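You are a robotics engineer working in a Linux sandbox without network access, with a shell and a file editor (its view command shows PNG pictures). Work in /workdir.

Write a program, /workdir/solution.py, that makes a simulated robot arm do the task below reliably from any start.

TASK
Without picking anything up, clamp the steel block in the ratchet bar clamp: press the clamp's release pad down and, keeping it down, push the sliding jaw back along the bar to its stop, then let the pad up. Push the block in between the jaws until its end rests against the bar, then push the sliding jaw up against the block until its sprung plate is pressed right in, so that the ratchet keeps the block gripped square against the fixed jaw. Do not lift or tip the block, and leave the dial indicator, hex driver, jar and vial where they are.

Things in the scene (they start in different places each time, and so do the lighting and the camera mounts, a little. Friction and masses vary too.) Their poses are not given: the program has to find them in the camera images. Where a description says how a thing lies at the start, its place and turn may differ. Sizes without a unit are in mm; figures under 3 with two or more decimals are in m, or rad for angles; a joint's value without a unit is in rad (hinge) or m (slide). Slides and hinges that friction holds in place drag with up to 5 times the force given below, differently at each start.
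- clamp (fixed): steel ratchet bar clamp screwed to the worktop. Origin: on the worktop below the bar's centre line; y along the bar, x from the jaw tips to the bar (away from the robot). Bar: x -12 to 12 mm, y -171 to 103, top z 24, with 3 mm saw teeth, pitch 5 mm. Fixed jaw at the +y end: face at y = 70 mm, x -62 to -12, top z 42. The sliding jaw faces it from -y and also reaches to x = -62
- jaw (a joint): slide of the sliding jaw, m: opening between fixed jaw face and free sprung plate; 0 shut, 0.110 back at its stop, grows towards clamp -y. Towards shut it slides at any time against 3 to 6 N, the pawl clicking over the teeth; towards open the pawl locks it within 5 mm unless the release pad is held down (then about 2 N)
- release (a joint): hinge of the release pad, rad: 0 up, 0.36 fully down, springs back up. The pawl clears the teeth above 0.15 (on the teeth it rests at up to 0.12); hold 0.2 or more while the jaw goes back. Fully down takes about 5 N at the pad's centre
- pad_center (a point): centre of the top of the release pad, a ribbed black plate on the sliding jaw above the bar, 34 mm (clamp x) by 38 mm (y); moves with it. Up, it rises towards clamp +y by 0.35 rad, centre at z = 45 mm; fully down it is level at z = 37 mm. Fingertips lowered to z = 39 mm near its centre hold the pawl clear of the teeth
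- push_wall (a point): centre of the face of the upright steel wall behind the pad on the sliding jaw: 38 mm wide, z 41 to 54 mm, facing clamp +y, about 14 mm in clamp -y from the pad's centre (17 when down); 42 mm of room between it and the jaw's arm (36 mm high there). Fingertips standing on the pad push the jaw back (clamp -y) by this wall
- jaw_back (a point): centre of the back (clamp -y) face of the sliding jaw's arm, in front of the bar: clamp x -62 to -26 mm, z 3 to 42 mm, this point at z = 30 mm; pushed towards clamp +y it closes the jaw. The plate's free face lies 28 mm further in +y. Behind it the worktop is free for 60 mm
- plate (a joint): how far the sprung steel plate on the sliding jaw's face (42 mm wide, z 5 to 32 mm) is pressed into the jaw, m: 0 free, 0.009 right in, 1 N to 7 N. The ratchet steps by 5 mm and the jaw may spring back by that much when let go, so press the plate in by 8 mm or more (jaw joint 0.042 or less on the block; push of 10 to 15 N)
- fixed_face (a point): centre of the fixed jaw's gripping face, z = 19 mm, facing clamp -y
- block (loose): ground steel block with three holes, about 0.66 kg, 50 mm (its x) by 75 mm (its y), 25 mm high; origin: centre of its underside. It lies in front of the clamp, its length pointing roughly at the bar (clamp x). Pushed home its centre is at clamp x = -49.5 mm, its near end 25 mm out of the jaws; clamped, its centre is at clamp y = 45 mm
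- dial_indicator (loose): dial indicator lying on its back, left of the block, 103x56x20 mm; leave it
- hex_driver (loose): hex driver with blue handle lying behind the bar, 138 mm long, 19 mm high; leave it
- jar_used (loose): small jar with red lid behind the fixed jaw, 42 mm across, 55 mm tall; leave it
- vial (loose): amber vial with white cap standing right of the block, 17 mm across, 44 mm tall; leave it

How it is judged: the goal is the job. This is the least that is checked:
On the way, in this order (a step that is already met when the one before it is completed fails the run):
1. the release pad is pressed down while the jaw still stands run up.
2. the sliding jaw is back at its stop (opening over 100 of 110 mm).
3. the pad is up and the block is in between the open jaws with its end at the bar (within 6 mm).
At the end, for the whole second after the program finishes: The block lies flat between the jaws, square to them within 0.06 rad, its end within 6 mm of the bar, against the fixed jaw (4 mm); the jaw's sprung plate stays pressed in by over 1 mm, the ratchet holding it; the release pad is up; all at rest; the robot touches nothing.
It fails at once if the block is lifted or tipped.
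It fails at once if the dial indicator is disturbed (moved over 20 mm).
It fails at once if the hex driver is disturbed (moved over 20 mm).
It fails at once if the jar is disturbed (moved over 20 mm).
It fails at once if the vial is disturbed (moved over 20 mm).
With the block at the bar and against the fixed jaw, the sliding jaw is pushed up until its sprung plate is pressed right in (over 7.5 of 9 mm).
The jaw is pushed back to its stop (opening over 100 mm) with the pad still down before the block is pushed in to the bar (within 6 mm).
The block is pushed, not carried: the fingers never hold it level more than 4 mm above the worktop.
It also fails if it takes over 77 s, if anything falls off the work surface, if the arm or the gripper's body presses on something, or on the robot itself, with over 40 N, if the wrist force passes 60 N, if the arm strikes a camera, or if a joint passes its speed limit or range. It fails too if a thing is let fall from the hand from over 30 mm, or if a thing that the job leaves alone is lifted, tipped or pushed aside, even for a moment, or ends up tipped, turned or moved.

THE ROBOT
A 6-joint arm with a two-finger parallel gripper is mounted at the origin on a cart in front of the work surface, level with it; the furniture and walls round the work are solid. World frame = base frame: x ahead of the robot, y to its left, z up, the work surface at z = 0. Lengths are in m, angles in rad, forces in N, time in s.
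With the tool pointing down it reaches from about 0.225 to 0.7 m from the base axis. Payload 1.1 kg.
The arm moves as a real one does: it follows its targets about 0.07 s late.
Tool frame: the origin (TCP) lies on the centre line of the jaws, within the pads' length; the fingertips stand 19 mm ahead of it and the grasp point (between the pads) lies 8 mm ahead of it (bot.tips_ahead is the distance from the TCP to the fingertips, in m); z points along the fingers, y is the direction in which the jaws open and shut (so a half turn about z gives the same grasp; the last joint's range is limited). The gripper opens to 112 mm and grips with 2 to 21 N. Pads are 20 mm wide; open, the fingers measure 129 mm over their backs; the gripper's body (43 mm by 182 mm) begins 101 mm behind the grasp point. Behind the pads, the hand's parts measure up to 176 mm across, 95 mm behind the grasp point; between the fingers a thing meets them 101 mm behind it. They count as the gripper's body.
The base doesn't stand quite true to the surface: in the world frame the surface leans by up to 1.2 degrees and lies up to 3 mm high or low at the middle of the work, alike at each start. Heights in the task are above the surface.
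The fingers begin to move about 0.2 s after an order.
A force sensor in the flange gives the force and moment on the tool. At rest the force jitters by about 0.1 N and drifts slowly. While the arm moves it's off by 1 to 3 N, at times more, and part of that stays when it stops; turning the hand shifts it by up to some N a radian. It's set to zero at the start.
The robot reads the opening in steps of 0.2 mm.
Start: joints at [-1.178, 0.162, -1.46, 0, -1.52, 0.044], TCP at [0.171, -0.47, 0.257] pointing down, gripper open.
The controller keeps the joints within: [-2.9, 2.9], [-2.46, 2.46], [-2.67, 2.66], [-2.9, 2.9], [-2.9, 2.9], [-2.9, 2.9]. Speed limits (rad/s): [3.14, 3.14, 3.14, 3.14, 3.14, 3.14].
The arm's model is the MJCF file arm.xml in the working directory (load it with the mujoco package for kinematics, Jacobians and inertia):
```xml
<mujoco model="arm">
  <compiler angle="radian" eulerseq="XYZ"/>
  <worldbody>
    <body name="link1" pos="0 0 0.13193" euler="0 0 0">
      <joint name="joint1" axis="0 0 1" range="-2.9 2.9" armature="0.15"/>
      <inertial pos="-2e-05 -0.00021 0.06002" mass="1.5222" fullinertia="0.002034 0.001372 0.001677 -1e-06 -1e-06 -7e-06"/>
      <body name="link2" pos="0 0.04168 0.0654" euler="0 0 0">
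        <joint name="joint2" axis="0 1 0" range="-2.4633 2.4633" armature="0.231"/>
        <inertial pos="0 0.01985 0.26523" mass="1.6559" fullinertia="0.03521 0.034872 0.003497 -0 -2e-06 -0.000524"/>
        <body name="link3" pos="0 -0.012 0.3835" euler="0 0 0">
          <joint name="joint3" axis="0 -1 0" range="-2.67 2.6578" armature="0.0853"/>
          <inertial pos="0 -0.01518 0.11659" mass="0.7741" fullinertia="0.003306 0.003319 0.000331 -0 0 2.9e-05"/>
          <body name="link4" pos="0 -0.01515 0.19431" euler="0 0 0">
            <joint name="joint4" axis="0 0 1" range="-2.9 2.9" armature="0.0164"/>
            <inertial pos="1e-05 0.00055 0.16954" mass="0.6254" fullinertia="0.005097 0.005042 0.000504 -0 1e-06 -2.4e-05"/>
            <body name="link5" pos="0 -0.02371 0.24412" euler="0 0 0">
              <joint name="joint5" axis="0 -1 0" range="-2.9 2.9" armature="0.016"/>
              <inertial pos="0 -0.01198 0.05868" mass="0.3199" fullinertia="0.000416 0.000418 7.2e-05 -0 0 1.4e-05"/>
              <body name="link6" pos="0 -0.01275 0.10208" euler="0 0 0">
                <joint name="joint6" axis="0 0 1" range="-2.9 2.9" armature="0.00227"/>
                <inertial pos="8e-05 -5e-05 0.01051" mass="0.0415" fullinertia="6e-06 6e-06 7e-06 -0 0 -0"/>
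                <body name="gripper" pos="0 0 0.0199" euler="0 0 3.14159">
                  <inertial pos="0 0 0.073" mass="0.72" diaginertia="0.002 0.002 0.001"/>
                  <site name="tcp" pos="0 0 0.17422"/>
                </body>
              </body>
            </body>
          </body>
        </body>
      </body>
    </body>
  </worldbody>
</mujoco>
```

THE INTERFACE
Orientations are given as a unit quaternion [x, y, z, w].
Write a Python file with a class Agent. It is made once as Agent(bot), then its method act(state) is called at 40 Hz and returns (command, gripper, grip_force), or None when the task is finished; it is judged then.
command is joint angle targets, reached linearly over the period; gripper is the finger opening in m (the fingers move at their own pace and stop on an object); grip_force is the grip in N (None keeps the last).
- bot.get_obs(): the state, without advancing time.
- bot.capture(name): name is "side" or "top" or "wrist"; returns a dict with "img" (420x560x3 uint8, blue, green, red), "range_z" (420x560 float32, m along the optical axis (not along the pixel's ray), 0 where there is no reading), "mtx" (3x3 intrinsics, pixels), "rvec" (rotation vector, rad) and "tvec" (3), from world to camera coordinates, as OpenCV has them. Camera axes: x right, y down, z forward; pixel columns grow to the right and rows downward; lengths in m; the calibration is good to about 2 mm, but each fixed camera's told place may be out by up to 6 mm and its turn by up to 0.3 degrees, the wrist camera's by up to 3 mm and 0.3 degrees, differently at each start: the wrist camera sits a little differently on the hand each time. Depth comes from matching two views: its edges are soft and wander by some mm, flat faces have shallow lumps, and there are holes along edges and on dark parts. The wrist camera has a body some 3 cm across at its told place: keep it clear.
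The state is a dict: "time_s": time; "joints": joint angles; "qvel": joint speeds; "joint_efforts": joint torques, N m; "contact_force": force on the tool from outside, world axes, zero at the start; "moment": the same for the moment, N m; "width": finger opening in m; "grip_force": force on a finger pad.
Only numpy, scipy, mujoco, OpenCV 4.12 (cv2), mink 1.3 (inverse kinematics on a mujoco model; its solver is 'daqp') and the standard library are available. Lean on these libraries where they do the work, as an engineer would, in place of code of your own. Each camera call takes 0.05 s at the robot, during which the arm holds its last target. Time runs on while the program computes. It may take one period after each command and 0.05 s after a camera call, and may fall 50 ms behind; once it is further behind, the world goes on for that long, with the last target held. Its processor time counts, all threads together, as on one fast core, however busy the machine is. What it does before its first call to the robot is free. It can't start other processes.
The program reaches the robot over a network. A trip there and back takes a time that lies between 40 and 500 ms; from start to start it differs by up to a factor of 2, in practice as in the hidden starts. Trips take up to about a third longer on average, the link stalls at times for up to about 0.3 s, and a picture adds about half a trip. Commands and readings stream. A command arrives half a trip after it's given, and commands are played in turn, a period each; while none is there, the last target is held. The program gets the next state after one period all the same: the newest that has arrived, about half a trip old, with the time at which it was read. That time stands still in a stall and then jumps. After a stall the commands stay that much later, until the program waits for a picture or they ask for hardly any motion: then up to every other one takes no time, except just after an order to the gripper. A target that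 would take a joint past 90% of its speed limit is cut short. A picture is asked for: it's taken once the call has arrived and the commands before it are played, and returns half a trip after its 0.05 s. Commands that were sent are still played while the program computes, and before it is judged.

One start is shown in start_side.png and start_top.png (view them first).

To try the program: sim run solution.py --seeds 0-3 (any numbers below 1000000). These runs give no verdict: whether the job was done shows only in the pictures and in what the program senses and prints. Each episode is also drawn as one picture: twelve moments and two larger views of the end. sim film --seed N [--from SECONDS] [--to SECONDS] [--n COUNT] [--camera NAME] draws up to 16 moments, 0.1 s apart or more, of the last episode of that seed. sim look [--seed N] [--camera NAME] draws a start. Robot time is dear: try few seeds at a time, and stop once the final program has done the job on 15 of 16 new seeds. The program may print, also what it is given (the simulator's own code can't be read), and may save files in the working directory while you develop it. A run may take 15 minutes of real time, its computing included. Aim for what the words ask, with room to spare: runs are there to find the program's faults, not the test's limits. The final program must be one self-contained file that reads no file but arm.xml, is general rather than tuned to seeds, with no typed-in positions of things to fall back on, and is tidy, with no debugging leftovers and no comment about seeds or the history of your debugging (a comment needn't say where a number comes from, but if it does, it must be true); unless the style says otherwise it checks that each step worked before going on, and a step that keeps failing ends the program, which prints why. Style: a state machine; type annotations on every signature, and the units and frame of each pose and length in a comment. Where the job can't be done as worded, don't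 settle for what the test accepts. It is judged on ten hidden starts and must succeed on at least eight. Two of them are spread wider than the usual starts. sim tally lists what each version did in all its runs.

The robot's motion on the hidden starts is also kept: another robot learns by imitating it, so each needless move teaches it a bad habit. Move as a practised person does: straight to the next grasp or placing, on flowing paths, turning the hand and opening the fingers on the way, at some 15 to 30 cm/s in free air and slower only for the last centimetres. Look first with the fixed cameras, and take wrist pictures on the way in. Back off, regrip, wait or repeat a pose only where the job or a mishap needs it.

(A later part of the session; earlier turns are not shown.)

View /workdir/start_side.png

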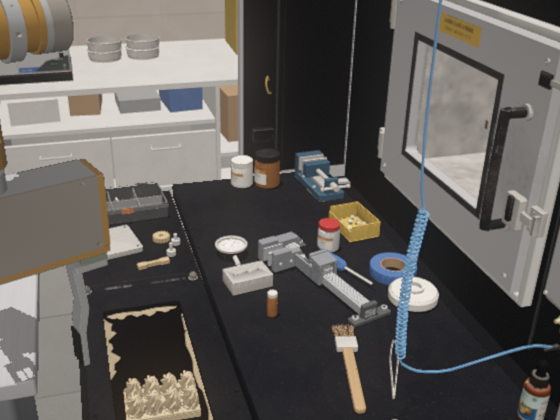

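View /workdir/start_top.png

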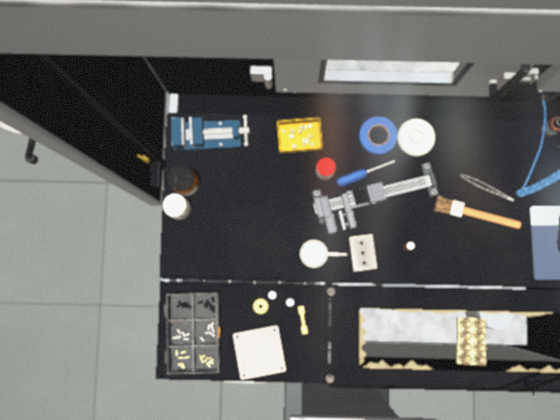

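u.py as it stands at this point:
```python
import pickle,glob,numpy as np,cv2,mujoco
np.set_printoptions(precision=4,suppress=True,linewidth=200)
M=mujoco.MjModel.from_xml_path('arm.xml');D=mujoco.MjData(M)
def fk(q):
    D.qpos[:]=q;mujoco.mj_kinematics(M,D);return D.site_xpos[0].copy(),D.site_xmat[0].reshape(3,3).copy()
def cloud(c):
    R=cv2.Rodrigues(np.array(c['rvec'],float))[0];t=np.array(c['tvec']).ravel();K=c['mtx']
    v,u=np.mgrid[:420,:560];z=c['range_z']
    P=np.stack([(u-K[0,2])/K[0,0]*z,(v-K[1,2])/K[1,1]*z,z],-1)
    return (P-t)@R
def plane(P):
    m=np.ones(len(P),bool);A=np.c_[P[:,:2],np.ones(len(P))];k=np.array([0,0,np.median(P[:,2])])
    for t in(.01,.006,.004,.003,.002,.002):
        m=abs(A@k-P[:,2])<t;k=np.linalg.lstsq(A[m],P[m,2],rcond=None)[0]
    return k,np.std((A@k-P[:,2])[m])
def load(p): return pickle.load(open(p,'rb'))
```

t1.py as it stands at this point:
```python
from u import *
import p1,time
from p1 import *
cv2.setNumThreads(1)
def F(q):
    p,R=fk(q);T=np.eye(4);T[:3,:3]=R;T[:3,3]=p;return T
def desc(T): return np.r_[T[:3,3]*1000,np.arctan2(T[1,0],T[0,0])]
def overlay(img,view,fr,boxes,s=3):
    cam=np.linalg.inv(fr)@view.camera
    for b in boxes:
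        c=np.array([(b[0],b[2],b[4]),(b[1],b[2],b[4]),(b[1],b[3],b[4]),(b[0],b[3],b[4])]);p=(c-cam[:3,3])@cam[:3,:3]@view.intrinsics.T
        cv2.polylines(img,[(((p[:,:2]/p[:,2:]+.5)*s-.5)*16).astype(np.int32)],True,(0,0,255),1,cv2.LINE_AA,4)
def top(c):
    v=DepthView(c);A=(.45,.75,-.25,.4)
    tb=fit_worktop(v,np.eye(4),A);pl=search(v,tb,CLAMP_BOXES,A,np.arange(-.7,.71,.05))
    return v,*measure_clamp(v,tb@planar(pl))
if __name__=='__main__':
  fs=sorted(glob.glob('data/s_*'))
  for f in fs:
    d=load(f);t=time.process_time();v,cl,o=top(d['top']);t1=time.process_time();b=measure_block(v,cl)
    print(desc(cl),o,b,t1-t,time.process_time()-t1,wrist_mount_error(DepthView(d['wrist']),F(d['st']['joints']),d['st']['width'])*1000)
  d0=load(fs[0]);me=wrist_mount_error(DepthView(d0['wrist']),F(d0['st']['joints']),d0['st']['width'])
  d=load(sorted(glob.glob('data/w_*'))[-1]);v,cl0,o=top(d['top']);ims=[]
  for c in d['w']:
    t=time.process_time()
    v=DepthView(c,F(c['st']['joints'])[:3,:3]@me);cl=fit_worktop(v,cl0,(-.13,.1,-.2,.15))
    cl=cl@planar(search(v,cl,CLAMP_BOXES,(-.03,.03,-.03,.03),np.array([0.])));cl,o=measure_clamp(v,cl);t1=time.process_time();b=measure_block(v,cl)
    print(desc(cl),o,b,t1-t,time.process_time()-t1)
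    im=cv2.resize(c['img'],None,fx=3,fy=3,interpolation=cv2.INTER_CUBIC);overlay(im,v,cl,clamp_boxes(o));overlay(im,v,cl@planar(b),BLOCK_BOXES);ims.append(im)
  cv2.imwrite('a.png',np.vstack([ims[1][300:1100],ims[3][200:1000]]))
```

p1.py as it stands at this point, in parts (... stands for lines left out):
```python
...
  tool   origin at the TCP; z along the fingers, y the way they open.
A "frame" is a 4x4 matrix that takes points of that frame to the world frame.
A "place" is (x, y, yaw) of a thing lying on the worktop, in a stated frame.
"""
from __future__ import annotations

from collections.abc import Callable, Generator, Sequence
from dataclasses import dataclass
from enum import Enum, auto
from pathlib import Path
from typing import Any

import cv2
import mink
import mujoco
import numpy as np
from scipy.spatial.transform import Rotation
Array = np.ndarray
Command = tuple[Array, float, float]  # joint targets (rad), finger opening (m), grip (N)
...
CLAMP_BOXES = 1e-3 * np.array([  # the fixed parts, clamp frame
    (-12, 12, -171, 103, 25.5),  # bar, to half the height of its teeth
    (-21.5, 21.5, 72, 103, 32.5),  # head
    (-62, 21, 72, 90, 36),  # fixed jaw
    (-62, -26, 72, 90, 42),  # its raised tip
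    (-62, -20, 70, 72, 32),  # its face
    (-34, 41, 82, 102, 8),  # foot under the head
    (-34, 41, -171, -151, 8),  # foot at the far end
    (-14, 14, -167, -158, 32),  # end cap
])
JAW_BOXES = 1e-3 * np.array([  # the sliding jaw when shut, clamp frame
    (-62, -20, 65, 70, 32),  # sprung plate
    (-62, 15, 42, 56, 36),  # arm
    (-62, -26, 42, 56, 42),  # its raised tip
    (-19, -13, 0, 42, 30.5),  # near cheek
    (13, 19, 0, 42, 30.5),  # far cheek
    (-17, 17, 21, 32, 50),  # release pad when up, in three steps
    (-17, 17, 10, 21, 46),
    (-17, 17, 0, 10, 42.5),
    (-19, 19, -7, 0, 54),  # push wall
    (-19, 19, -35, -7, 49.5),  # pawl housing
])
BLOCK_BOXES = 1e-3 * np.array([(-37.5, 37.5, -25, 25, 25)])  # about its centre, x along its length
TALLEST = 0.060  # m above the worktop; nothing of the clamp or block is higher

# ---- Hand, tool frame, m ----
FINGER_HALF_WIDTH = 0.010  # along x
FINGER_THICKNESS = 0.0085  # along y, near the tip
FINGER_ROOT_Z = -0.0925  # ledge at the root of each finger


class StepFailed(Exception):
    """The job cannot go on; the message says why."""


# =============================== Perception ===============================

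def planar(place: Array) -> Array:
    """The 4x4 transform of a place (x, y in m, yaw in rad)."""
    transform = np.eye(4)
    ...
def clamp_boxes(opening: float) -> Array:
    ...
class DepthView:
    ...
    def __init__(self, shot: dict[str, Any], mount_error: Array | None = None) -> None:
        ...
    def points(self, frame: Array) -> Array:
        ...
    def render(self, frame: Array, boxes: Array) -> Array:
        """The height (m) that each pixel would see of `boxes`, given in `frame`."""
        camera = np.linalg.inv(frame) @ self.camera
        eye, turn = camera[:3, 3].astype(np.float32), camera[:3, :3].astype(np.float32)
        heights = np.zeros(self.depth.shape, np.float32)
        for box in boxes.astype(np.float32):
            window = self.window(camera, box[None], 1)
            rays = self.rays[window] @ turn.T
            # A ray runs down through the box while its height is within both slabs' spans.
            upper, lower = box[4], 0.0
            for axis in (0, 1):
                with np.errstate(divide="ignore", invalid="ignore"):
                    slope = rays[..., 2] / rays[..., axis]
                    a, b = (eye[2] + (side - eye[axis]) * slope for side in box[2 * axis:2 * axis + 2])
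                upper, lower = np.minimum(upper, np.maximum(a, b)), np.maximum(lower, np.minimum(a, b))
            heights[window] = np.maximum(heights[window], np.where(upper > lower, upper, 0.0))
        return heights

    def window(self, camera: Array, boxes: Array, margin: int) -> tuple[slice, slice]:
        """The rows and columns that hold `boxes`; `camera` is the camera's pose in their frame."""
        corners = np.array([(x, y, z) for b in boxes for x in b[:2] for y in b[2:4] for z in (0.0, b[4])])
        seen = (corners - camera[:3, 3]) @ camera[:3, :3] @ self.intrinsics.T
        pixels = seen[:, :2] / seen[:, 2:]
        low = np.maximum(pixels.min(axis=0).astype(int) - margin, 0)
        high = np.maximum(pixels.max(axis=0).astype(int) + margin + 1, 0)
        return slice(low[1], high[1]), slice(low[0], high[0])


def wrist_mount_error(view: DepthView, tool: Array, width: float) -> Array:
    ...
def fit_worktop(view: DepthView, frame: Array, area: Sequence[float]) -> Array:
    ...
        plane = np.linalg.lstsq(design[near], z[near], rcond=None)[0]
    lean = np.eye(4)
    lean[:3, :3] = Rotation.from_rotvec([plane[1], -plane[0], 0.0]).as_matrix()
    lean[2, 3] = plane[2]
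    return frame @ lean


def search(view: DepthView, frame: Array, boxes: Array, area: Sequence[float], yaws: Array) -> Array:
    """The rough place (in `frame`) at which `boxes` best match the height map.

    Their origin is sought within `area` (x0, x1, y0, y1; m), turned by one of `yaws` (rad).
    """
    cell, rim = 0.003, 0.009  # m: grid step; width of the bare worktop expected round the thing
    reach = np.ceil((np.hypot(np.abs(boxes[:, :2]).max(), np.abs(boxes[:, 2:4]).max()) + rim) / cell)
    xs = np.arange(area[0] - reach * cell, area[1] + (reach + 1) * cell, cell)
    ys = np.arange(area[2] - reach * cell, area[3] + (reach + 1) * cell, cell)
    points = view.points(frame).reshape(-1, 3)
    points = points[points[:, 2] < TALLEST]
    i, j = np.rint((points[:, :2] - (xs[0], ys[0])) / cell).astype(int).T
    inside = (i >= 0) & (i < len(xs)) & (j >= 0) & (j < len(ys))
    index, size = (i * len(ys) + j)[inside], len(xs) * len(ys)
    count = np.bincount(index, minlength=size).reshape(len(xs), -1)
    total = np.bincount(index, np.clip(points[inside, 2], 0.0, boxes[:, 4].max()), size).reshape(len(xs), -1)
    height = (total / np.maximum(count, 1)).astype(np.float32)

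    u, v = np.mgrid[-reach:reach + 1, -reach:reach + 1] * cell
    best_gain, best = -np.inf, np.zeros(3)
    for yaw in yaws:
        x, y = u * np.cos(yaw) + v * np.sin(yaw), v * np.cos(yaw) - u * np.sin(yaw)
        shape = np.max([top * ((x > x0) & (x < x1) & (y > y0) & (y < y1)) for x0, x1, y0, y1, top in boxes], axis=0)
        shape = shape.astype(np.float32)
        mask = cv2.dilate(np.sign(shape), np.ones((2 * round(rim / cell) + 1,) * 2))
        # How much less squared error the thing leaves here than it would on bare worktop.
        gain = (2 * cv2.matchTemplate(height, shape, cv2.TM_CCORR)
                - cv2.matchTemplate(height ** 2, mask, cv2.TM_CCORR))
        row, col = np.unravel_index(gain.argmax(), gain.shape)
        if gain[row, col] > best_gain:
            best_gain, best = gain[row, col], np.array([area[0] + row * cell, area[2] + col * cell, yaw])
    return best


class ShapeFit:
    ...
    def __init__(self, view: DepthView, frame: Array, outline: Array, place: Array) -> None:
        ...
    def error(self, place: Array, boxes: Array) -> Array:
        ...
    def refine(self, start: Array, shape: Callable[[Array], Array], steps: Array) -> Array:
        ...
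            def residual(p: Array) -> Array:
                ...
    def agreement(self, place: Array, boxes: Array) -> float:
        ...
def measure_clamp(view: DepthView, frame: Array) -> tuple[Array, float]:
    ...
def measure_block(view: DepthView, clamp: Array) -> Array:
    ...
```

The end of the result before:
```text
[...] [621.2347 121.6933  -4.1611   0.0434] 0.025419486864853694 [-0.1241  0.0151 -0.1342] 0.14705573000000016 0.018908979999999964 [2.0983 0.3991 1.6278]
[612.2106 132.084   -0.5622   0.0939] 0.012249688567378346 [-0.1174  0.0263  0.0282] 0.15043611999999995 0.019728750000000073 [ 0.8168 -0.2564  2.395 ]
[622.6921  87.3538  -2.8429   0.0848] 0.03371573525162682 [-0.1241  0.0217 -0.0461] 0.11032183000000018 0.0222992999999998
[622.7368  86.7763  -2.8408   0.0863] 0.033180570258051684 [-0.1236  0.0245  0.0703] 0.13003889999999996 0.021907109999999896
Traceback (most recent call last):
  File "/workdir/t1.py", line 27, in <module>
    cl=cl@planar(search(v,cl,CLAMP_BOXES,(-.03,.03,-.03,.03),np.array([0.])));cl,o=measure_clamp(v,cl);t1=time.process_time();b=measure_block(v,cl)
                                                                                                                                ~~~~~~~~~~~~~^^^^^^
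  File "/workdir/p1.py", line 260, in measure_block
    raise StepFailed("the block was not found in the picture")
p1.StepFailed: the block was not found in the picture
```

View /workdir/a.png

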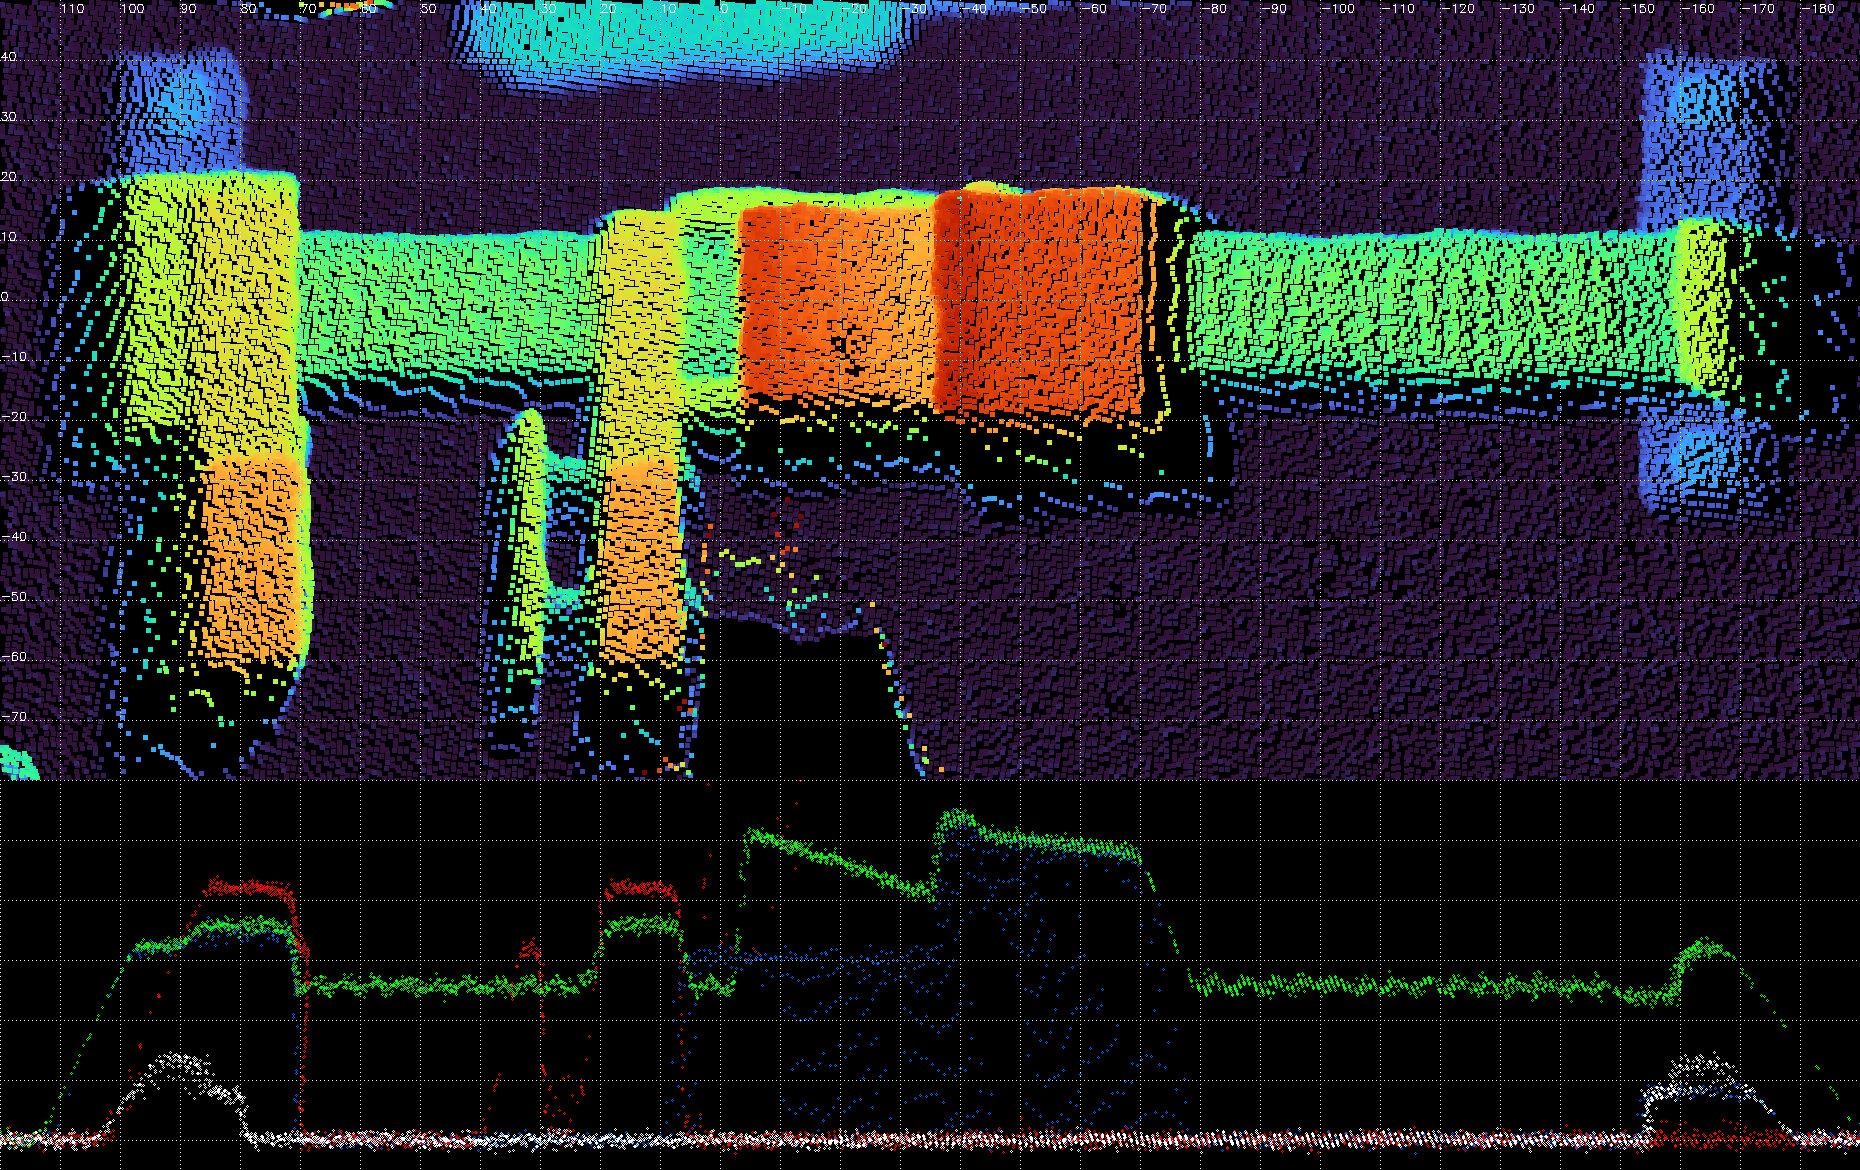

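```bash
cd /workdir; sed -i 's/;b=measure_block(v,cl)$/;b=mb(v,cl)/' t1.py; sed -i "s/^if __name__/def mb(v,cl):\n    try: return measure_block(v,cl)\n    except StepFailed: return np.zeros(3)\nif __name__/" t1.py
sed -i 's/^    im=cv2.resize/    c2,o2=measure_clamp(v,cl);c2,o2=measure_clamp(v,c2);print("   ",desc(c2),o2)\n    im=cv2.resize/' t1.py
OMP_NUM_THREADS=1 OPENBLAS_NUM_THREADS=1 python t1.py
```

View /workdir/a.png

```text
[627.3264  89.7006   3.6524   0.0663] 0.03497638606690654 [-0.1234  0.02    0.0003] 0.14707087999999996 0.018939079999999997 [-1.4433  0.734  -0.7008]
[633.3612  40.6057   6.3338  -0.034 ] 0.02038771451566016 [-0.1188  0.0191 -0.1742] 0.15000373 0.01889949000000002 [-2.2371  0.0578  0.7356]
[618.2944  99.4513   0.6902   0.1582] 0.03592389766239193 [-0.1228  0.0163 -0.1476] 0.15409461999999996 0.01885893000000005 [ 0.3248 -0.183  -1.1358]
[616.2927 247.4646  -7.5887  -0.0089] 0.014467894145400962 [-0.1156  0.026   0.1194] 0.14742103000000006 0.02014864999999988 [-0.8133 -2.281  -0.6209]
[621.2347 121.6933  -4.1611   0.0434] 0.025419486864853694 [-0.1241  0.0151 -0.1342] 0.15279865000000004 0.017532380000000014 [2.0983 0.3991 1.6278]
[612.2106 132.084   -0.5622   0.0939] 0.012249688567378346 [-0.1174  0.0263  0.0282] 0.14317168000000002 0.017871320000000024 [ 0.8168 -0.2564  2.395 ]
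[622.6921  87.3538  -2.8429   0.0848] 0.03371573525162682 [-0.1241  0.0217 -0.0461] 0.10793162 0.02010405000000004
    [622.6717  87.357   -2.8427   0.085 ] 0.033706536974696534
[622.7368  86.7763  -2.8408   0.0863] 0.033180570258051684 [-0.1236  0.0245  0.0703] 0.12566986999999985 0.022182540000000195
    [622.7143  86.7726  -2.8406   0.0866] 0.03317893738912569
[622.9889  86.9507  -2.8352   0.0859] 0.033532462707546534 [0. 0. 0.] 0.14727362 0.02362524999999982
    [622.9368  86.9559  -2.8348   0.0865] 0.03351254792812363
[627.6919  87.4581  -3.0762   0.0743] 0.03442398299251264 [-0.1289  0.0202 -0.0354] 0.1306250200000001 0.024627650000000223
    [621.8688  86.8609  -3.0158   0.0812] 0.03436505111627427
[623.2795  86.7474  -2.6841   0.0826] 0.034205238706677396 [-0.1232  0.0217 -0.0566] 0.13627732999999997 0.022126539999999917
    [623.1942  86.6597  -2.6844   0.0833] 0.034102726754155696
```

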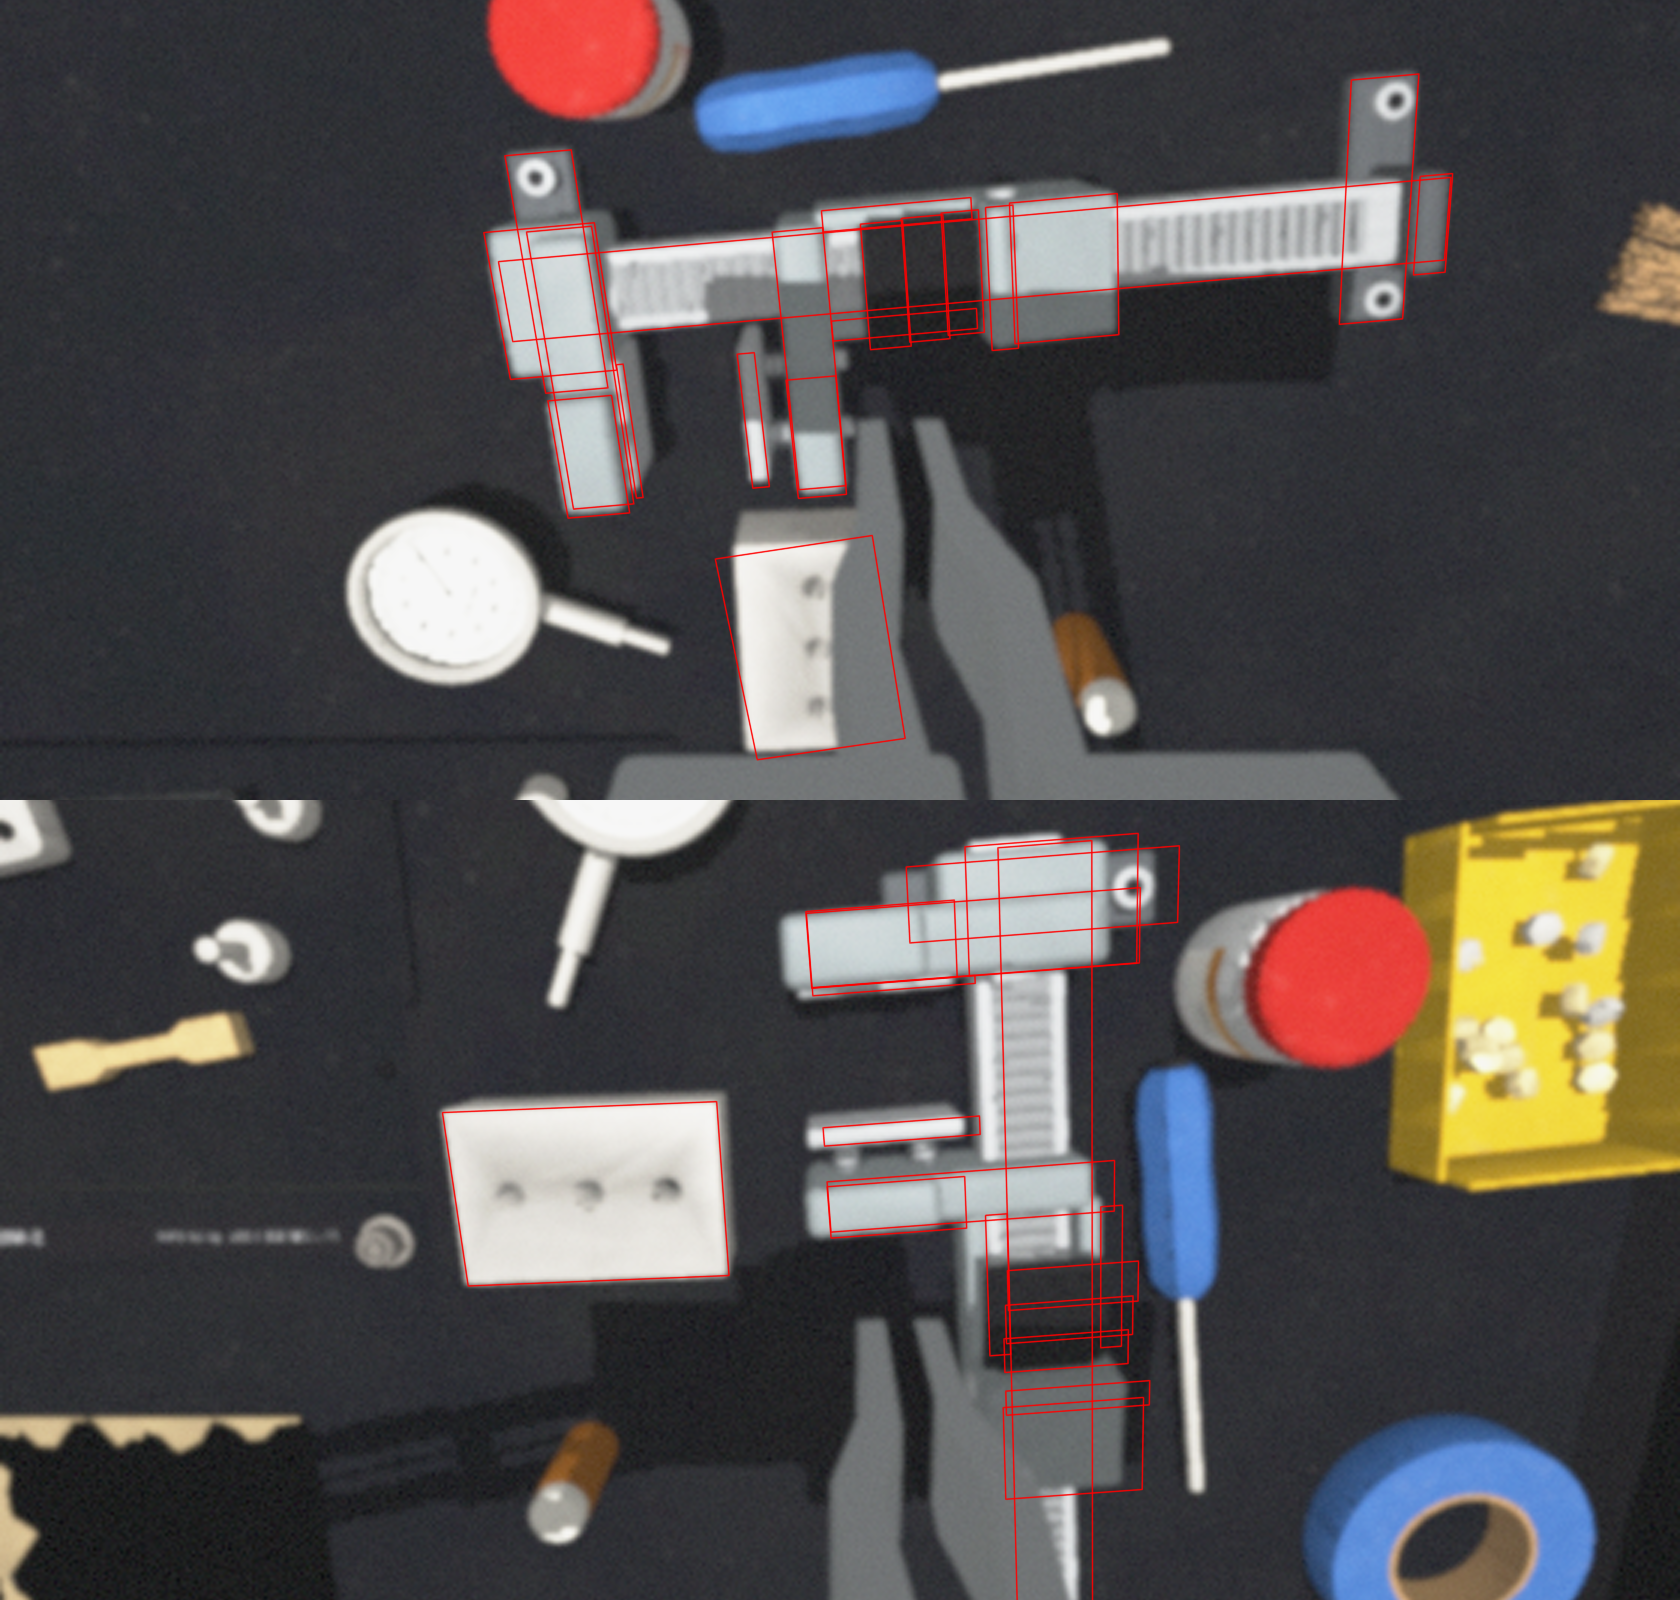

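```bash
cd /workdir; python - <<'E'
s=open('p1.py').read()
head=s[:s.index('def search(')]
head=head.replace('''

class StepFailed(''','''
# ---- The job: places of the point between the fingertips, clamp frame, m ----
PAD_Y = 0.014  # centre of the release pad with the jaw shut
WALL_Y = 0.0  # push wall with the jaw shut
JAW_BACK_X, JAW_BACK_Y = -0.044, 0.042  # back of the jaw's arm with the jaw shut
OPEN, CLAMPED = 0.110, 0.041  # jaw openings: at its stop; on the block with the plate right in
BLOCK_HALF_LENGTH = 0.0375
BLOCK_HOME_X, BLOCK_CLAMPED_Y = -0.0495, 0.045  # the block's centre
BLOCK_LANE = (0.008, 0.030)  # y of the block's centre that leaves room to both open jaws
PAD_DOWN_Z = 0.0383  # holds the pawl clear without leaning on the pad's stop
BLOCK_PUSH_Z = 0.009
JAW_PUSH_Z = 0.027  # above the plate's guide pins
CLEAR_Z = 0.075  # over everything on this part of the worktop
LOOK_Z = 0.110
FORK_WIDTH = 0.020  # finger opening that steers the block by two points on its end
GRIP = 20.0  # N, keeps the fingers stiff

# ---- Motion ----
PERIOD = 0.025  # s
TRAVEL, APPROACH, PUSH, TOUCH, CREEP = 0.28, 0.16, 0.06, 0.03, 0.006  # m/s
TURN_RADIUS = 0.2  # m of travel that a turn of the hand by 1 rad counts as
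FORCE_LIMIT = 45.0  # N, any push ends here
TRIES = 3


class StepFailed(''')
tail='''def search(points: Array, boxes: Array, area: Sequence[float], yaws: Array) -> Array:
    """The rough place at which `boxes` best match an image of `points` (m, z up from the worktop).

    Their origin is sought within `area` (x0, x1, y0, y1; m), turned by one of `yaws` (rad).
    """
    cell, rim = 0.003, 3  # grid step (m); cells of bare worktop expected round the thing
    reach = rim + int(np.hypot(np.abs(boxes[:, :2]).max(), np.abs(boxes[:, 2:4]).max()) / cell)
    corner = np.array([area[0], area[2]])
    grid = np.rint((np.array([area[1], area[3]]) - corner) / cell).astype(int) + 2 * reach + 1
    heights = points[..., 2]
    on_edge = np.hypot(*np.gradient(heights)) > 0.005  # smeared between a thing and what is behind it
    points = points[(heights < TALLEST) & ~on_edge]
    cells = np.rint((points[:, :2] - corner) / cell).astype(int) + reach
    inside = np.all((cells >= 0) & (cells < grid), axis=1)
    index = np.ravel_multi_index(cells[inside].T, grid)
    total = np.bincount(index, np.clip(points[inside, 2], 0.0, boxes[:, 4].max()), grid.prod())
    count = np.bincount(index, minlength=grid.prod())
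    height_map = (total / np.maximum(count, 1)).reshape(grid).astype(np.float32)

    u, v = np.mgrid[-reach:reach + 1, -reach:reach + 1] * cell
    best_gain, best = -np.inf, np.zeros(3)
    for yaw in yaws:
        x, y = u * np.cos(yaw) + v * np.sin(yaw), v * np.cos(yaw) - u * np.sin(yaw)
        shape = np.max([top * ((x > x0) & (x < x1) & (y > y0) & (y < y1))
                        for x0, x1, y0, y1, top in boxes], axis=0).astype(np.float32)
        with_rim = cv2.dilate(np.sign(shape), np.ones((2 * rim + 1, 2 * rim + 1)))
        # Less the squared difference between map and shape, over the shape and its rim.
        gain = (2 * cv2.matchTemplate(height_map, shape, cv2.TM_CCORR)
                - cv2.matchTemplate(height_map ** 2, with_rim, cv2.TM_CCORR) - (shape ** 2).sum())
        if gain.max() > best_gain:
            spot = corner + cell * np.array(np.unravel_index(gain.argmax(), gain.shape))
            best_gain, best = gain.max(), np.append(spot, yaw)
    return best


class ShapeFit:
    """Compares the heights seen in part of a picture with rendered ones."""

    def __init__(self, view: DepthView, frame: Array, outline: Array) -> None:
        """Uses the pixels round the boxes `outline`, which stand on the worktop in `frame`."""
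        self.window = view.window(frame, outline, 12)
        heights = view.points(frame)[self.window][..., 2]
        if min(heights.shape) < 10:
            raise StepFailed("the work is out of the camera's view")
        hidden = cv2.dilate((heights > TALLEST).astype(np.uint8), np.ones((7, 7))) > 0
        self.valid = np.isfinite(heights) & ~hidden
        self.heights = np.where(self.valid, np.maximum(heights, 0.0), 0.0)

    def error(self, rendered: Array) -> Array:
        """Rendered less seen height (m) for each pixel, 0 where nothing is seen."""
        return (cv2.GaussianBlur(rendered[self.window], (0, 0), 1.0) - self.heights) * self.valid

    def refine(self, draw: Callable[[Array], Array], start: Array, steps: Array) -> Array:
        """The figures for which `draw` renders what is seen, by robust Gauss-Newton from `start`.

        `steps` are the differences used for the slopes; each moves an edge by about a pixel.
        """
        def residual(figures: Array, blur: float) -> Array:
            return cv2.GaussianBlur(self.error(draw(figures)), (0, 0), blur).ravel()

        figures = np.array(start, float)
        for blur, settled in ((3.0, 1.0), (1.0, 0.3)):  # pixels and steps, coarse then fine
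            for _ in range(6):
                error = residual(figures, blur)
                slopes = np.column_stack([residual(figures + step, blur) - residual(figures - step, blur)
                                          for step in np.diag(steps)]) / 2
                weighted = slopes.T / (1 + (error / 0.008) ** 2)
                move = np.linalg.solve(weighted @ slopes + 1e-6 * np.eye(len(steps)), -weighted @ error)
                figures += steps * np.clip(move, -5, 5)
                if np.abs(move).max() < settled:
                    break
        return figures

    def confirm(self, rendered: Array, name: str) -> None:
        """Fails unless most of the rendered thing is seen at its rendered height."""
        covered = self.valid & (rendered[self.window] > 0)
        if (covered & (np.abs(self.error(rendered)) < 0.008)).sum() < 0.6 * max(covered.sum(), 200):
            raise StepFailed(f"the {name} was not found in the picture")


def rough_opening(view: DepthView, clamp: Array, fit: ShapeFit) -> float:
    """The jaw's opening (m) to within 3 mm."""
    return min(np.arange(0.0, OPEN + 0.001, 0.005),
               key=lambda opening: np.abs(fit.error(view.render(clamp, clamp_boxes(opening)))).sum())


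def find_clamp(view: DepthView, worktop: Array, area: Sequence[float], yaws: Array) -> tuple[Array, float]:
    """The clamp frame and the jaw's opening (m); `area` and `yaws` are in the frame `worktop`."""
    def draw(figures: Array) -> Array:
        return view.render(rough @ planar(figures[:3]), clamp_boxes(figures[3]))

    rough = worktop @ planar(search(view.points(worktop), CLAMP_BOXES, area, yaws))
    fit = ShapeFit(view, rough, CLAMP_BOXES)
    start = np.array([0.0, 0.0, 0.0, rough_opening(view, rough, fit)])
    figures = fit.refine(draw, start, np.array([0.001, 0.001, 0.01, 0.001]))
    fit.confirm(draw(figures), "clamp")
    return rough @ planar(figures[:3]), figures[3]


def find_block(view: DepthView, clamp: Array) -> tuple[Array, float]:
    """The block's place (clamp frame), in or before the jaws, and the jaw's opening (m)."""
    def draw_clamp(figures: Array) -> Array:
        return view.render(clamp, clamp_boxes(figures[0]))

    def draw_block(place: Array) -> Array:
        return view.render(clamp @ planar(place), BLOCK_BOXES)

    fit = ShapeFit(view, clamp, CLAMP_BOXES)
    opening = fit.refine(draw_clamp, np.array([rough_opening(view, clamp, fit)]), np.array([0.001]))
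    steel = draw_clamp(opening)
    points = view.points(clamp)
    points[steel > 0] = np.nan
    rough = search(points, BLOCK_BOXES, (-0.22, -0.045, -0.08, 0.11), np.arange(-0.75, 0.76, 0.075))
    fit = ShapeFit(view, clamp @ planar(rough), BLOCK_BOXES)
    place = fit.refine(lambda p: np.maximum(steel, draw_block(p)), rough, np.array([0.001, 0.001, 0.03]))
    fit.confirm(draw_block(place), "block")
    return place, opening[0]
'''
head=head.replace("window = self.window(camera, box[None], 1)","window = self.window(frame, box[None], 1)")
head=head.replace('''    def window(self, camera: Array, boxes: Array, margin: int) -> tuple[slice, slice]:
        """The rows and columns that hold `boxes`; `camera` is the camera's pose in their frame."""
''','''    def window(self, frame: Array, boxes: Array, margin: int) -> tuple[slice, slice]:
        """The rows and columns that hold `boxes`, given in `frame`, with `margin` pixels to spare."""
        camera = np.linalg.inv(frame) @ self.camera
''')
motion='''

# ================================= Motion =================================
# A "pose" is six figures in the world frame: the point between the fingertips (m), then the
# rotation vector (rad) that turns the hand from pointing down with its camera ahead.

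HAND_DOWN = np.diag([1.0, -1.0, -1.0])


class Kinematics:
    """Converts between joint angles and poses."""

    def __init__(self) -> None:
        beside = Path(__file__).with_name("arm.xml")
        model = mujoco.MjModel.from_xml_path(str(beside) if beside.exists() else "arm.xml")
        self.reading, self.solving = mink.Configuration(model), mink.Configuration(model)
        self.task = mink.FrameTask("tcp", "site", position_cost=1.0, orientation_cost=0.3)

    def tool(self, joints: Array) -> Array:
        """The tool frame at `joints` (rad)."""
        self.reading.update(joints)
        return self.reading.get_transform_frame_to_world("tcp", "site").as_matrix()

    def pose(self, joints: Array) -> Array:
        """The pose at `joints` (rad)."""
        tool = self.tool(joints)
        return np.append(tool[:3, 3] + TIPS_AHEAD * tool[:3, 2],
                         Rotation.from_matrix(tool[:3, :3] @ HAND_DOWN).as_rotvec())

    def joints(self, pose: Array, near: Array) -> Array:
        """The joint angles (rad) for `pose`, close to the angles `near`."""
        turn = Rotation.from_rotvec(pose[3:]).as_matrix() @ HAND_DOWN
        self.task.set_target(mink.SE3.from_rotation_and_translation(
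            mink.SO3.from_matrix(turn), pose[:3] - TIPS_AHEAD * turn[:, 2]))
        self.solving.update(near)
        for _ in range(3):
            velocity = mink.solve_ik(self.solving, [self.task], PERIOD, "daqp", damping=1e-6)
            self.solving.integrate_inplace(velocity, PERIOD)
        if np.linalg.norm(self.task.compute_error(self.solving)[:3]) > 0.002:
            raise StepFailed("the work is out of the arm's reach")
        return self.solving.q


def flowing_path(start: Array, legs: Sequence[Leg], ease: float) -> Array:
    """One pose a period along `legs`; starts, corners and the stop are rounded over `ease` s."""
    corners = np.array([start] + [pose for pose, _ in legs])
    lengths = np.linalg.norm(np.diff(corners, axis=0) * np.repeat([1.0, TURN_RADIUS], 3), axis=1)
    times = np.append(0.0, np.cumsum(lengths / [speed for _, speed in legs]))
    kernel = np.hanning(round(ease / PERIOD) + 2)[1:-1]
    ticks = PERIOD * np.arange(2 - len(kernel), np.ceil(times[-1] / PERIOD) + len(kernel))
    return np.column_stack([np.convolve(np.interp(ticks, times, axis), kernel / kernel.sum(), "valid")
                            for axis in corners.T])


# ================================ The job ================================

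class State(Enum):
    SURVEY = auto()
    OPEN_JAW = auto()
    PUSH_BLOCK = auto()
    CLOSE_JAW = auto()
    DONE = auto()


class Agent:
    """State machine: each state does one step, checks it and names the next state."""

    def __init__(self, bot: Any) -> None:
        self.bot = bot
        self.arm = Kinematics()
        self.reading: dict[str, Any] = {}
        self.joints = np.zeros(6)  # last commanded, rad
        self.pose = np.zeros(6)  # last commanded
        self.width = 0.0  # commanded finger opening, m
        self.free_force = np.zeros(3)  # what the sensor reads with nothing touched, world, N
        self.mount_error = np.zeros(3)  # of the wrist camera, tool frame, m
        self.clamp = np.eye(4)  # the clamp frame
        self.opening = 0.0  # of the jaw, m
        self.block = np.zeros(3)  # the block's place, clamp frame
        self.commands = self.run()

    def act(self, state: dict[str, Any]) -> Command | None:
        self.reading = state
        return next(self.commands, None)

    def run(self) -> Generator[Command, None, None]:
        steps = {State.SURVEY: self.survey, State.OPEN_JAW: self.open_jaw,
                 State.PUSH_BLOCK: self.push_block, State.CLOSE_JAW: self.close_jaw}
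        tries = dict.fromkeys(steps, 0)
        state = State.SURVEY
        try:
            while state is not State.DONE:
                tries[state] += 1
                if tries[state] > TRIES:
                    raise StepFailed(f"no success in {TRIES} tries; {self.describe()}")
                state = yield from steps[state]()
            print(f"Done: {self.describe()}")
        except StepFailed as reason:
            print(f"Stopped in {state.name}: {reason}")

    def describe(self) -> str:
        x, y, yaw = self.block
        return (f"jaw opening {1e3 * self.opening:.1f} mm, block at clamp "
                f"x {1e3 * x:.1f} mm, y {1e3 * y:.1f} mm, turned {yaw:.3f} rad")

    # ---- States ----

    def survey(self) -> Step:
        """Find the work with the top camera, then measure the clamp from above its pad."""
        self.joints = np.array(self.reading["joints"])
        self.pose = self.arm.pose(self.joints)
        top = DepthView(self.bot.capture("top"))
        self.mount_error = wrist_mount_error(
            DepthView(self.bot.capture("wrist")), self.arm.tool(self.joints), self.reading["width"])
        area = (0.42, 0.74, -0.30, 0.40)  # world, m: the worktop within the arm's reach
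        self.clamp, _ = find_clamp(top, fit_worktop(top, np.eye(4), area), area, np.arange(-0.8, 0.81, 0.05))
        self.block, self.opening = find_block(top, self.clamp)
        yield from self.move([(self.at(-0.015, PAD_Y - self.opening, LOOK_Z), TRAVEL)], ease=0.6)
        view = yield from self.look()
        worktop = fit_worktop(view, self.clamp, (-0.14, 0.10, -0.20, 0.15))
        self.clamp, self.opening = find_clamp(view, worktop, (-0.03, 0.03, -0.03, 0.03), np.arange(-0.06, 0.07, 0.03))
        return State.OPEN_JAW

    def open_jaw(self) -> Step:
        """Press the pad and, standing on it, push the jaw back to its stop."""
        pad_y, stop_y = PAD_Y - self.opening, WALL_Y - OPEN + FINGER_THICKNESS
        yield from self.push([(self.at(0.0, pad_y, 0.062), APPROACH),
                              (self.at(0.0, pad_y, PAD_DOWN_Z), TOUCH),
                              (self.at(0.0, pad_y - 0.012, PAD_DOWN_Z), TOUCH),
                              (self.at(0.0, stop_y + 0.004, PAD_DOWN_Z), PUSH)], -self.clamp[:3, 1])
        y = self.tips()[1] + 0.002
        x_behind, y_behind, yaw = self.behind_block(self.block, 0.010)
        yield from self.move([(self.at(0.0, y, PAD_DOWN_Z + 0.004), TOUCH), (self.at(0.0, y, CLEAR_Z), APPROACH),
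                              (self.at(x_behind + 0.01, y_behind, CLEAR_Z + 0.01, yaw), TRAVEL)], width_above=FORK_WIDTH)
        self.block, self.opening = find_block((yield from self.look()), self.clamp)
        return State.PUSH_BLOCK if self.opening > 0.103 else State.DONE

    def push_block(self) -> Step:
        """Push the block's near end with both fingertips, steering it square, up to the bar."""
        x, y, yaw = self.behind_block(self.block, 0.008)
        lane = np.clip(self.block[1], *BLOCK_LANE)
        square = np.array([max(self.block[0] + 0.005, BLOCK_HOME_X - 0.025), lane, 0.0])
        home = np.array([BLOCK_HOME_X - 0.004, lane, 0.0])
        legs = [(self.at(x, y, 0.035, yaw), APPROACH), (self.at(x, y, BLOCK_PUSH_Z, yaw), PUSH)]
        for place, speed in ((self.block, TOUCH), (square, PUSH), (home, PUSH)):
            x, y, yaw = self.behind_block(place, 0.0)
            legs.append((self.at(x, y, BLOCK_PUSH_Z, yaw), speed))
        yield from self.push(legs, self.clamp[:3, 0])
        x, y, _ = self.tips()
        y_behind = JAW_BACK_Y - self.opening - FINGER_THICKNESS - 0.008
        yield from self.move([(self.at(x - 0.008, y, BLOCK_PUSH_Z + 0.002), PUSH), (self.at(x - 0.010, y, CLEAR_Z), APPROACH),
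                              (self.at(JAW_BACK_X - 0.015, y_behind, CLEAR_Z + 0.01), TRAVEL)], width_above=0.0)
        self.block, self.opening = find_block((yield from self.look()), self.clamp)
        return State.CLOSE_JAW if self.block[0] > BLOCK_HOME_X - 0.003 else State.DONE

    def close_jaw(self) -> Step:
        """Push the jaw up from behind until its plate is right in against the block."""
        touch_y = JAW_BACK_Y - self.opening - FINGER_THICKNESS
        end_y = JAW_BACK_Y - CLAMPED - FINGER_THICKNESS
        yield from self.push([(self.at(JAW_BACK_X, touch_y - 0.008, 0.050), APPROACH),
                              (self.at(JAW_BACK_X, touch_y - 0.008, JAW_PUSH_Z), PUSH),
                              (self.at(JAW_BACK_X, touch_y + 0.002, JAW_PUSH_Z), TOUCH),
                              (self.at(JAW_BACK_X, end_y - 0.004, JAW_PUSH_Z), PUSH)], self.clamp[:3, 1])
        y = self.tips()[1]
        yield from self.move([(self.at(JAW_BACK_X, y - 0.008, JAW_PUSH_Z + 0.002), TOUCH),
                              (self.at(JAW_BACK_X - 0.02, y - 0.020, LOOK_Z), APPROACH)])
        self.block, self.opening = find_block((yield from self.look()), self.clamp)
        return State.DONE

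    # ---- Helpers ----

    def at(self, x: float, y: float, z: float, yaw: float = 0.0) -> Array:
        """The pose with the fingertips at x, y, z (m), turned by `yaw` (rad); clamp frame."""
        frame = self.clamp @ planar(np.array([x, y, yaw]))
        return np.append(frame[:3, 3] + z * frame[:3, 2], Rotation.from_matrix(frame[:3, :3]).as_rotvec())

    def tips(self) -> Array:
        """Where the fingertips are read to be (clamp frame, m)."""
        return (self.arm.pose(self.reading["joints"])[:3] - self.clamp[:3, 3]) @ self.clamp[:3, :3]

    @staticmethod
    def behind_block(block: Array, gap: float) -> Array:
        """The hand's place `gap` (m) short of the near end of a block at `block`; clamp frame."""
        back = BLOCK_HALF_LENGTH + FINGER_HALF_WIDTH + gap
        return block - back * np.array([np.cos(block[2]), np.sin(block[2]), 0.0])

    def force(self) -> Array:
        """The force of contact on the fingers (world, N)."""
        return self.reading["contact_force"] - self.free_force

    def command(self, pose: Array) -> Command:
        self.pose, self.joints = pose, self.arm.joints(pose, self.joints)
        return self.joints, self.width, GRIP

    def move(self, legs: Sequence[Leg], ease: float = 0.35, width_above: float | None = None) -> Motion:
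        for pose in flowing_path(self.pose, legs, ease):
            if width_above is not None and self.tips()[2] > 0.045:
                self.width = width_above
            yield self.command(pose)

    def push(self, legs: Sequence[Leg], direction: Array) -> Motion:
        end = legs[-1][0] + np.append(0.008 * direction, np.zeros(3))
        for pose in flowing_path(self.pose, [*legs, (end, CREEP)], 0.3):
            if np.linalg.norm(self.force()) > 28:
                break
            yield self.command(pose)
        for _ in range(12):
            yield self.command(self.pose)

    def look(self) -> Generator[Command, None, DepthView]:
        """Take a wrist picture where the hand has come to rest, and re-zero the force."""
        for _ in range(3):
            yield self.command(self.pose)
        shot = self.bot.capture("wrist")
        self.reading = self.bot.get_obs()
        self.free_force = np.array(self.reading["contact_force"])
        return DepthView(shot, self.arm.tool(self.joints)[:3, :3] @ self.mount_error)
'''
head=head.replace("grip (N)\n","grip (N)\nLeg = tuple[Array, float]  # a pose, and the speed (m/s) on the way to it\nMotion = Generator[Command, None, None]\nStep = Generator[Command, None, \"State\"]\n",1)
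head=head.replace("FINGER_HALF_WIDTH = 0.010","TIPS_AHEAD = 0.019  # along z, from the TCP\nFINGER_HALF_WIDTH = 0.010",1).replace("from dataclasses import dataclass\n","")
open('solution.py','w').write(head+tail+motion)
E
cat > t2.py <<'E'
from u import *
import time
from solution import *
cv2.setNumThreads(1)
def F(q):
    p,R=fk(q);T=np.eye(4);T[:3,:3]=R;T[:3,3]=p;return T
def desc(T): return np.r_[T[:3,3]*1000,np.arctan2(T[1,0],T[0,0])]
def top(c):
    v=DepthView(c);A=(.42,.74,-.3,.4)
    return v,*find_clamp(v,fit_worktop(v,np.eye(4),A),A,np.arange(-.8,.81,.05))
def mb(v,cl):
    try: return find_block(v,cl)
    except StepFailed: return None
if __name__=='__main__':
  fs=sorted(glob.glob('data/s_*'))
  for f in fs:
    d=load(f);t=time.process_time();v,cl,o=top(d['top']);t1=time.process_time();b=mb(v,cl)
    print(desc(cl),o,b,t1-t,time.process_time()-t1)
  d0=load(fs[0]);me=wrist_mount_error(DepthView(d0['wrist']),F(d0['st']['joints']),d0['st']['width'])
  d=load(sorted(glob.glob('data/w_*'))[-1]);v,cl0,o=top(d['top']);ims=[]
  for c in d['w']:
    t=time.process_time()
    v=DepthView(c,F(c['st']['joints'])[:3,:3]@me);cl=fit_worktop(v,cl0,(-.13,.1,-.2,.15))
    cl,o=find_clamp(v,cl,(-.03,.03,-.03,.03),np.arange(-.06,.07,.03));t1=time.process_time();b=mb(v,cl)
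    print(desc(cl),o,b,t1-t,time.process_time()-t1)
E
OMP_NUM_THREADS=1 OPENBLAS_NUM_THREADS=1 python t2.py
cat > logtail.txt <<'E'

import pickle as _p, time as _t
_Base=Agent
class _Bot:
    def __init__(s,b): s.b=b;s.shots=[];s.tips_ahead=b.tips_ahead
    def get_obs(s): return s.b.get_obs()
    def capture(s,n):
        c=s.b.capture(n);s.shots.append((n,c,s.b.get_obs()));return c
class Agent(_Base):
    def __init__(s,bot):
        super().__init__(_Bot(bot));s.log=[];s.last=None
    def act(s,st):
        r=super().act(st)
        s.log.append((st,s.pose.copy(),s.free_force.copy(),s.clamp.copy()))
        if s.describe()!=s.last:
            s.last=s.describe();print(round(st['time_s'],2),s.last,(s.clamp[:3,3]*1e3).round(1),round(np.arctan2(s.clamp[1,0],s.clamp[0,0]),3))
        if r is None:
            f=f"/workdir/data/r_{_t.time_ns()}.pkl";print(f,(s.mount_error*1e3).round(1))
            _p.dump(dict(log=s.log,shots=s.bot.shots,me=s.mount_error),open(f,"wb"))
        return r
E
cat > plot.py <<'E'
from u import *
import sys
from solution import Kinematics
K=Kinematics()
def series(f):
    L=load(f)['log'];C=L[-1][3];R=C[:3,:3]
    t=np.array([l[0]['time_s'] for l in L]);P=np.array([(K.pose(l[0]['joints'])[:3]-C[:3,3])@R for l in L])*1e3
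    Q=np.array([(l[1][:3]-C[:3,3])@R for l in L])*1e3;F=np.array([(l[0]['contact_force']-l[2])@R for l in L]);w=np.array([l[0]['width'] for l in L])*1e3
    return t,P,Q,F,w
if __name__=='__main__':
    t,P,Q,F,w=series(sys.argv[1]);st=int(sys.argv[4]) if len(sys.argv)>4 else 2
    for i in range(0,len(t),st):
        if float(sys.argv[2])<t[i]<float(sys.argv[3]): print(f'{t[i]:.2f}',' '.join(f'{v:6.1f}' for v in Q[i]),'|',' '.join(f'{v:6.1f}' for v in P[i]),'|',' '.join(f'{v:5.1f}' for v in F[i]),f'| {w[i]:.1f}')
E
```

```text
[627.5446  89.6614   3.5188   0.0609] 0.034597830697848525 (array([-0.1238,  0.0194,  0.0071]), np.float64(0.03476479839288131)) 0.15915041999999996 0.056458160000000035
[633.0733  39.6451   6.2917  -0.025 ] 0.01941037473461871 (array([-0.1185,  0.0212, -0.1874]), np.float64(0.020180464446879105)) 0.16581102999999997 0.06194549999999999
[618.3014  99.4445   0.6156   0.1585] 0.035978134535836766 (array([-0.1227,  0.0162, -0.1941]), np.float64(0.0360016370998807)) 0.1738189200000001 0.06461614999999998
[615.7712 247.5178  -7.7311  -0.0083] 0.014431020994298695 (array([-0.1151,  0.0258,  0.1353]), np.float64(0.014339987999754267)) 0.14734657000000007 0.05894580999999999
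[621.2861 121.7299  -4.269    0.0429] 0.02529826674254969 (array([-0.1241,  0.0153, -0.1422]), np.float64(0.025290989359836383)) 0.14954166999999985 0.05506928000000011
[612.225  131.8924  -0.5957   0.0927] 0.011591794905077292 (array([-0.1173,  0.0263,  0.041 ]), np.float64(0.011612945628334963)) 0.13998268999999985 0.05687590000000009
[622.6887  87.3859  -2.8432   0.0848] 0.0337019909115512 (array([-0.124 ,  0.0217, -0.0447]), np.float64(0.03382091404466897)) 0.10965431999999997 0.07053901000000007
[622.7354  86.7702  -2.8425   0.0862] 0.0331860038925375 (array([-0.1234,  0.0221, -0.0491]), np.float64(0.03318508275547183)) 0.12695034000000005 0.08951227000000017
[622.8864  86.8501  -2.837    0.0866] 0.03336923449467933 (array([-0.1239,  0.0225, -0.0737]), np.float64(0.033381246501503196)) 0.14358422000000015 0.11407948999999995
[621.881   86.9194  -3.0159   0.0824] 0.0343061304559811 (array([-0.1229,  0.0213, -0.0437]), np.float64(0.03440596868574105)) 0.14608043000000004 0.07670847000000025
[623.2135  86.7228  -2.6838   0.0832] 0.03415188770088677 (array([-0.1231,  0.0218, -0.0579]), np.float64(0.034197702446668275)) 0.12958719000000007 0.07546666999999996
```

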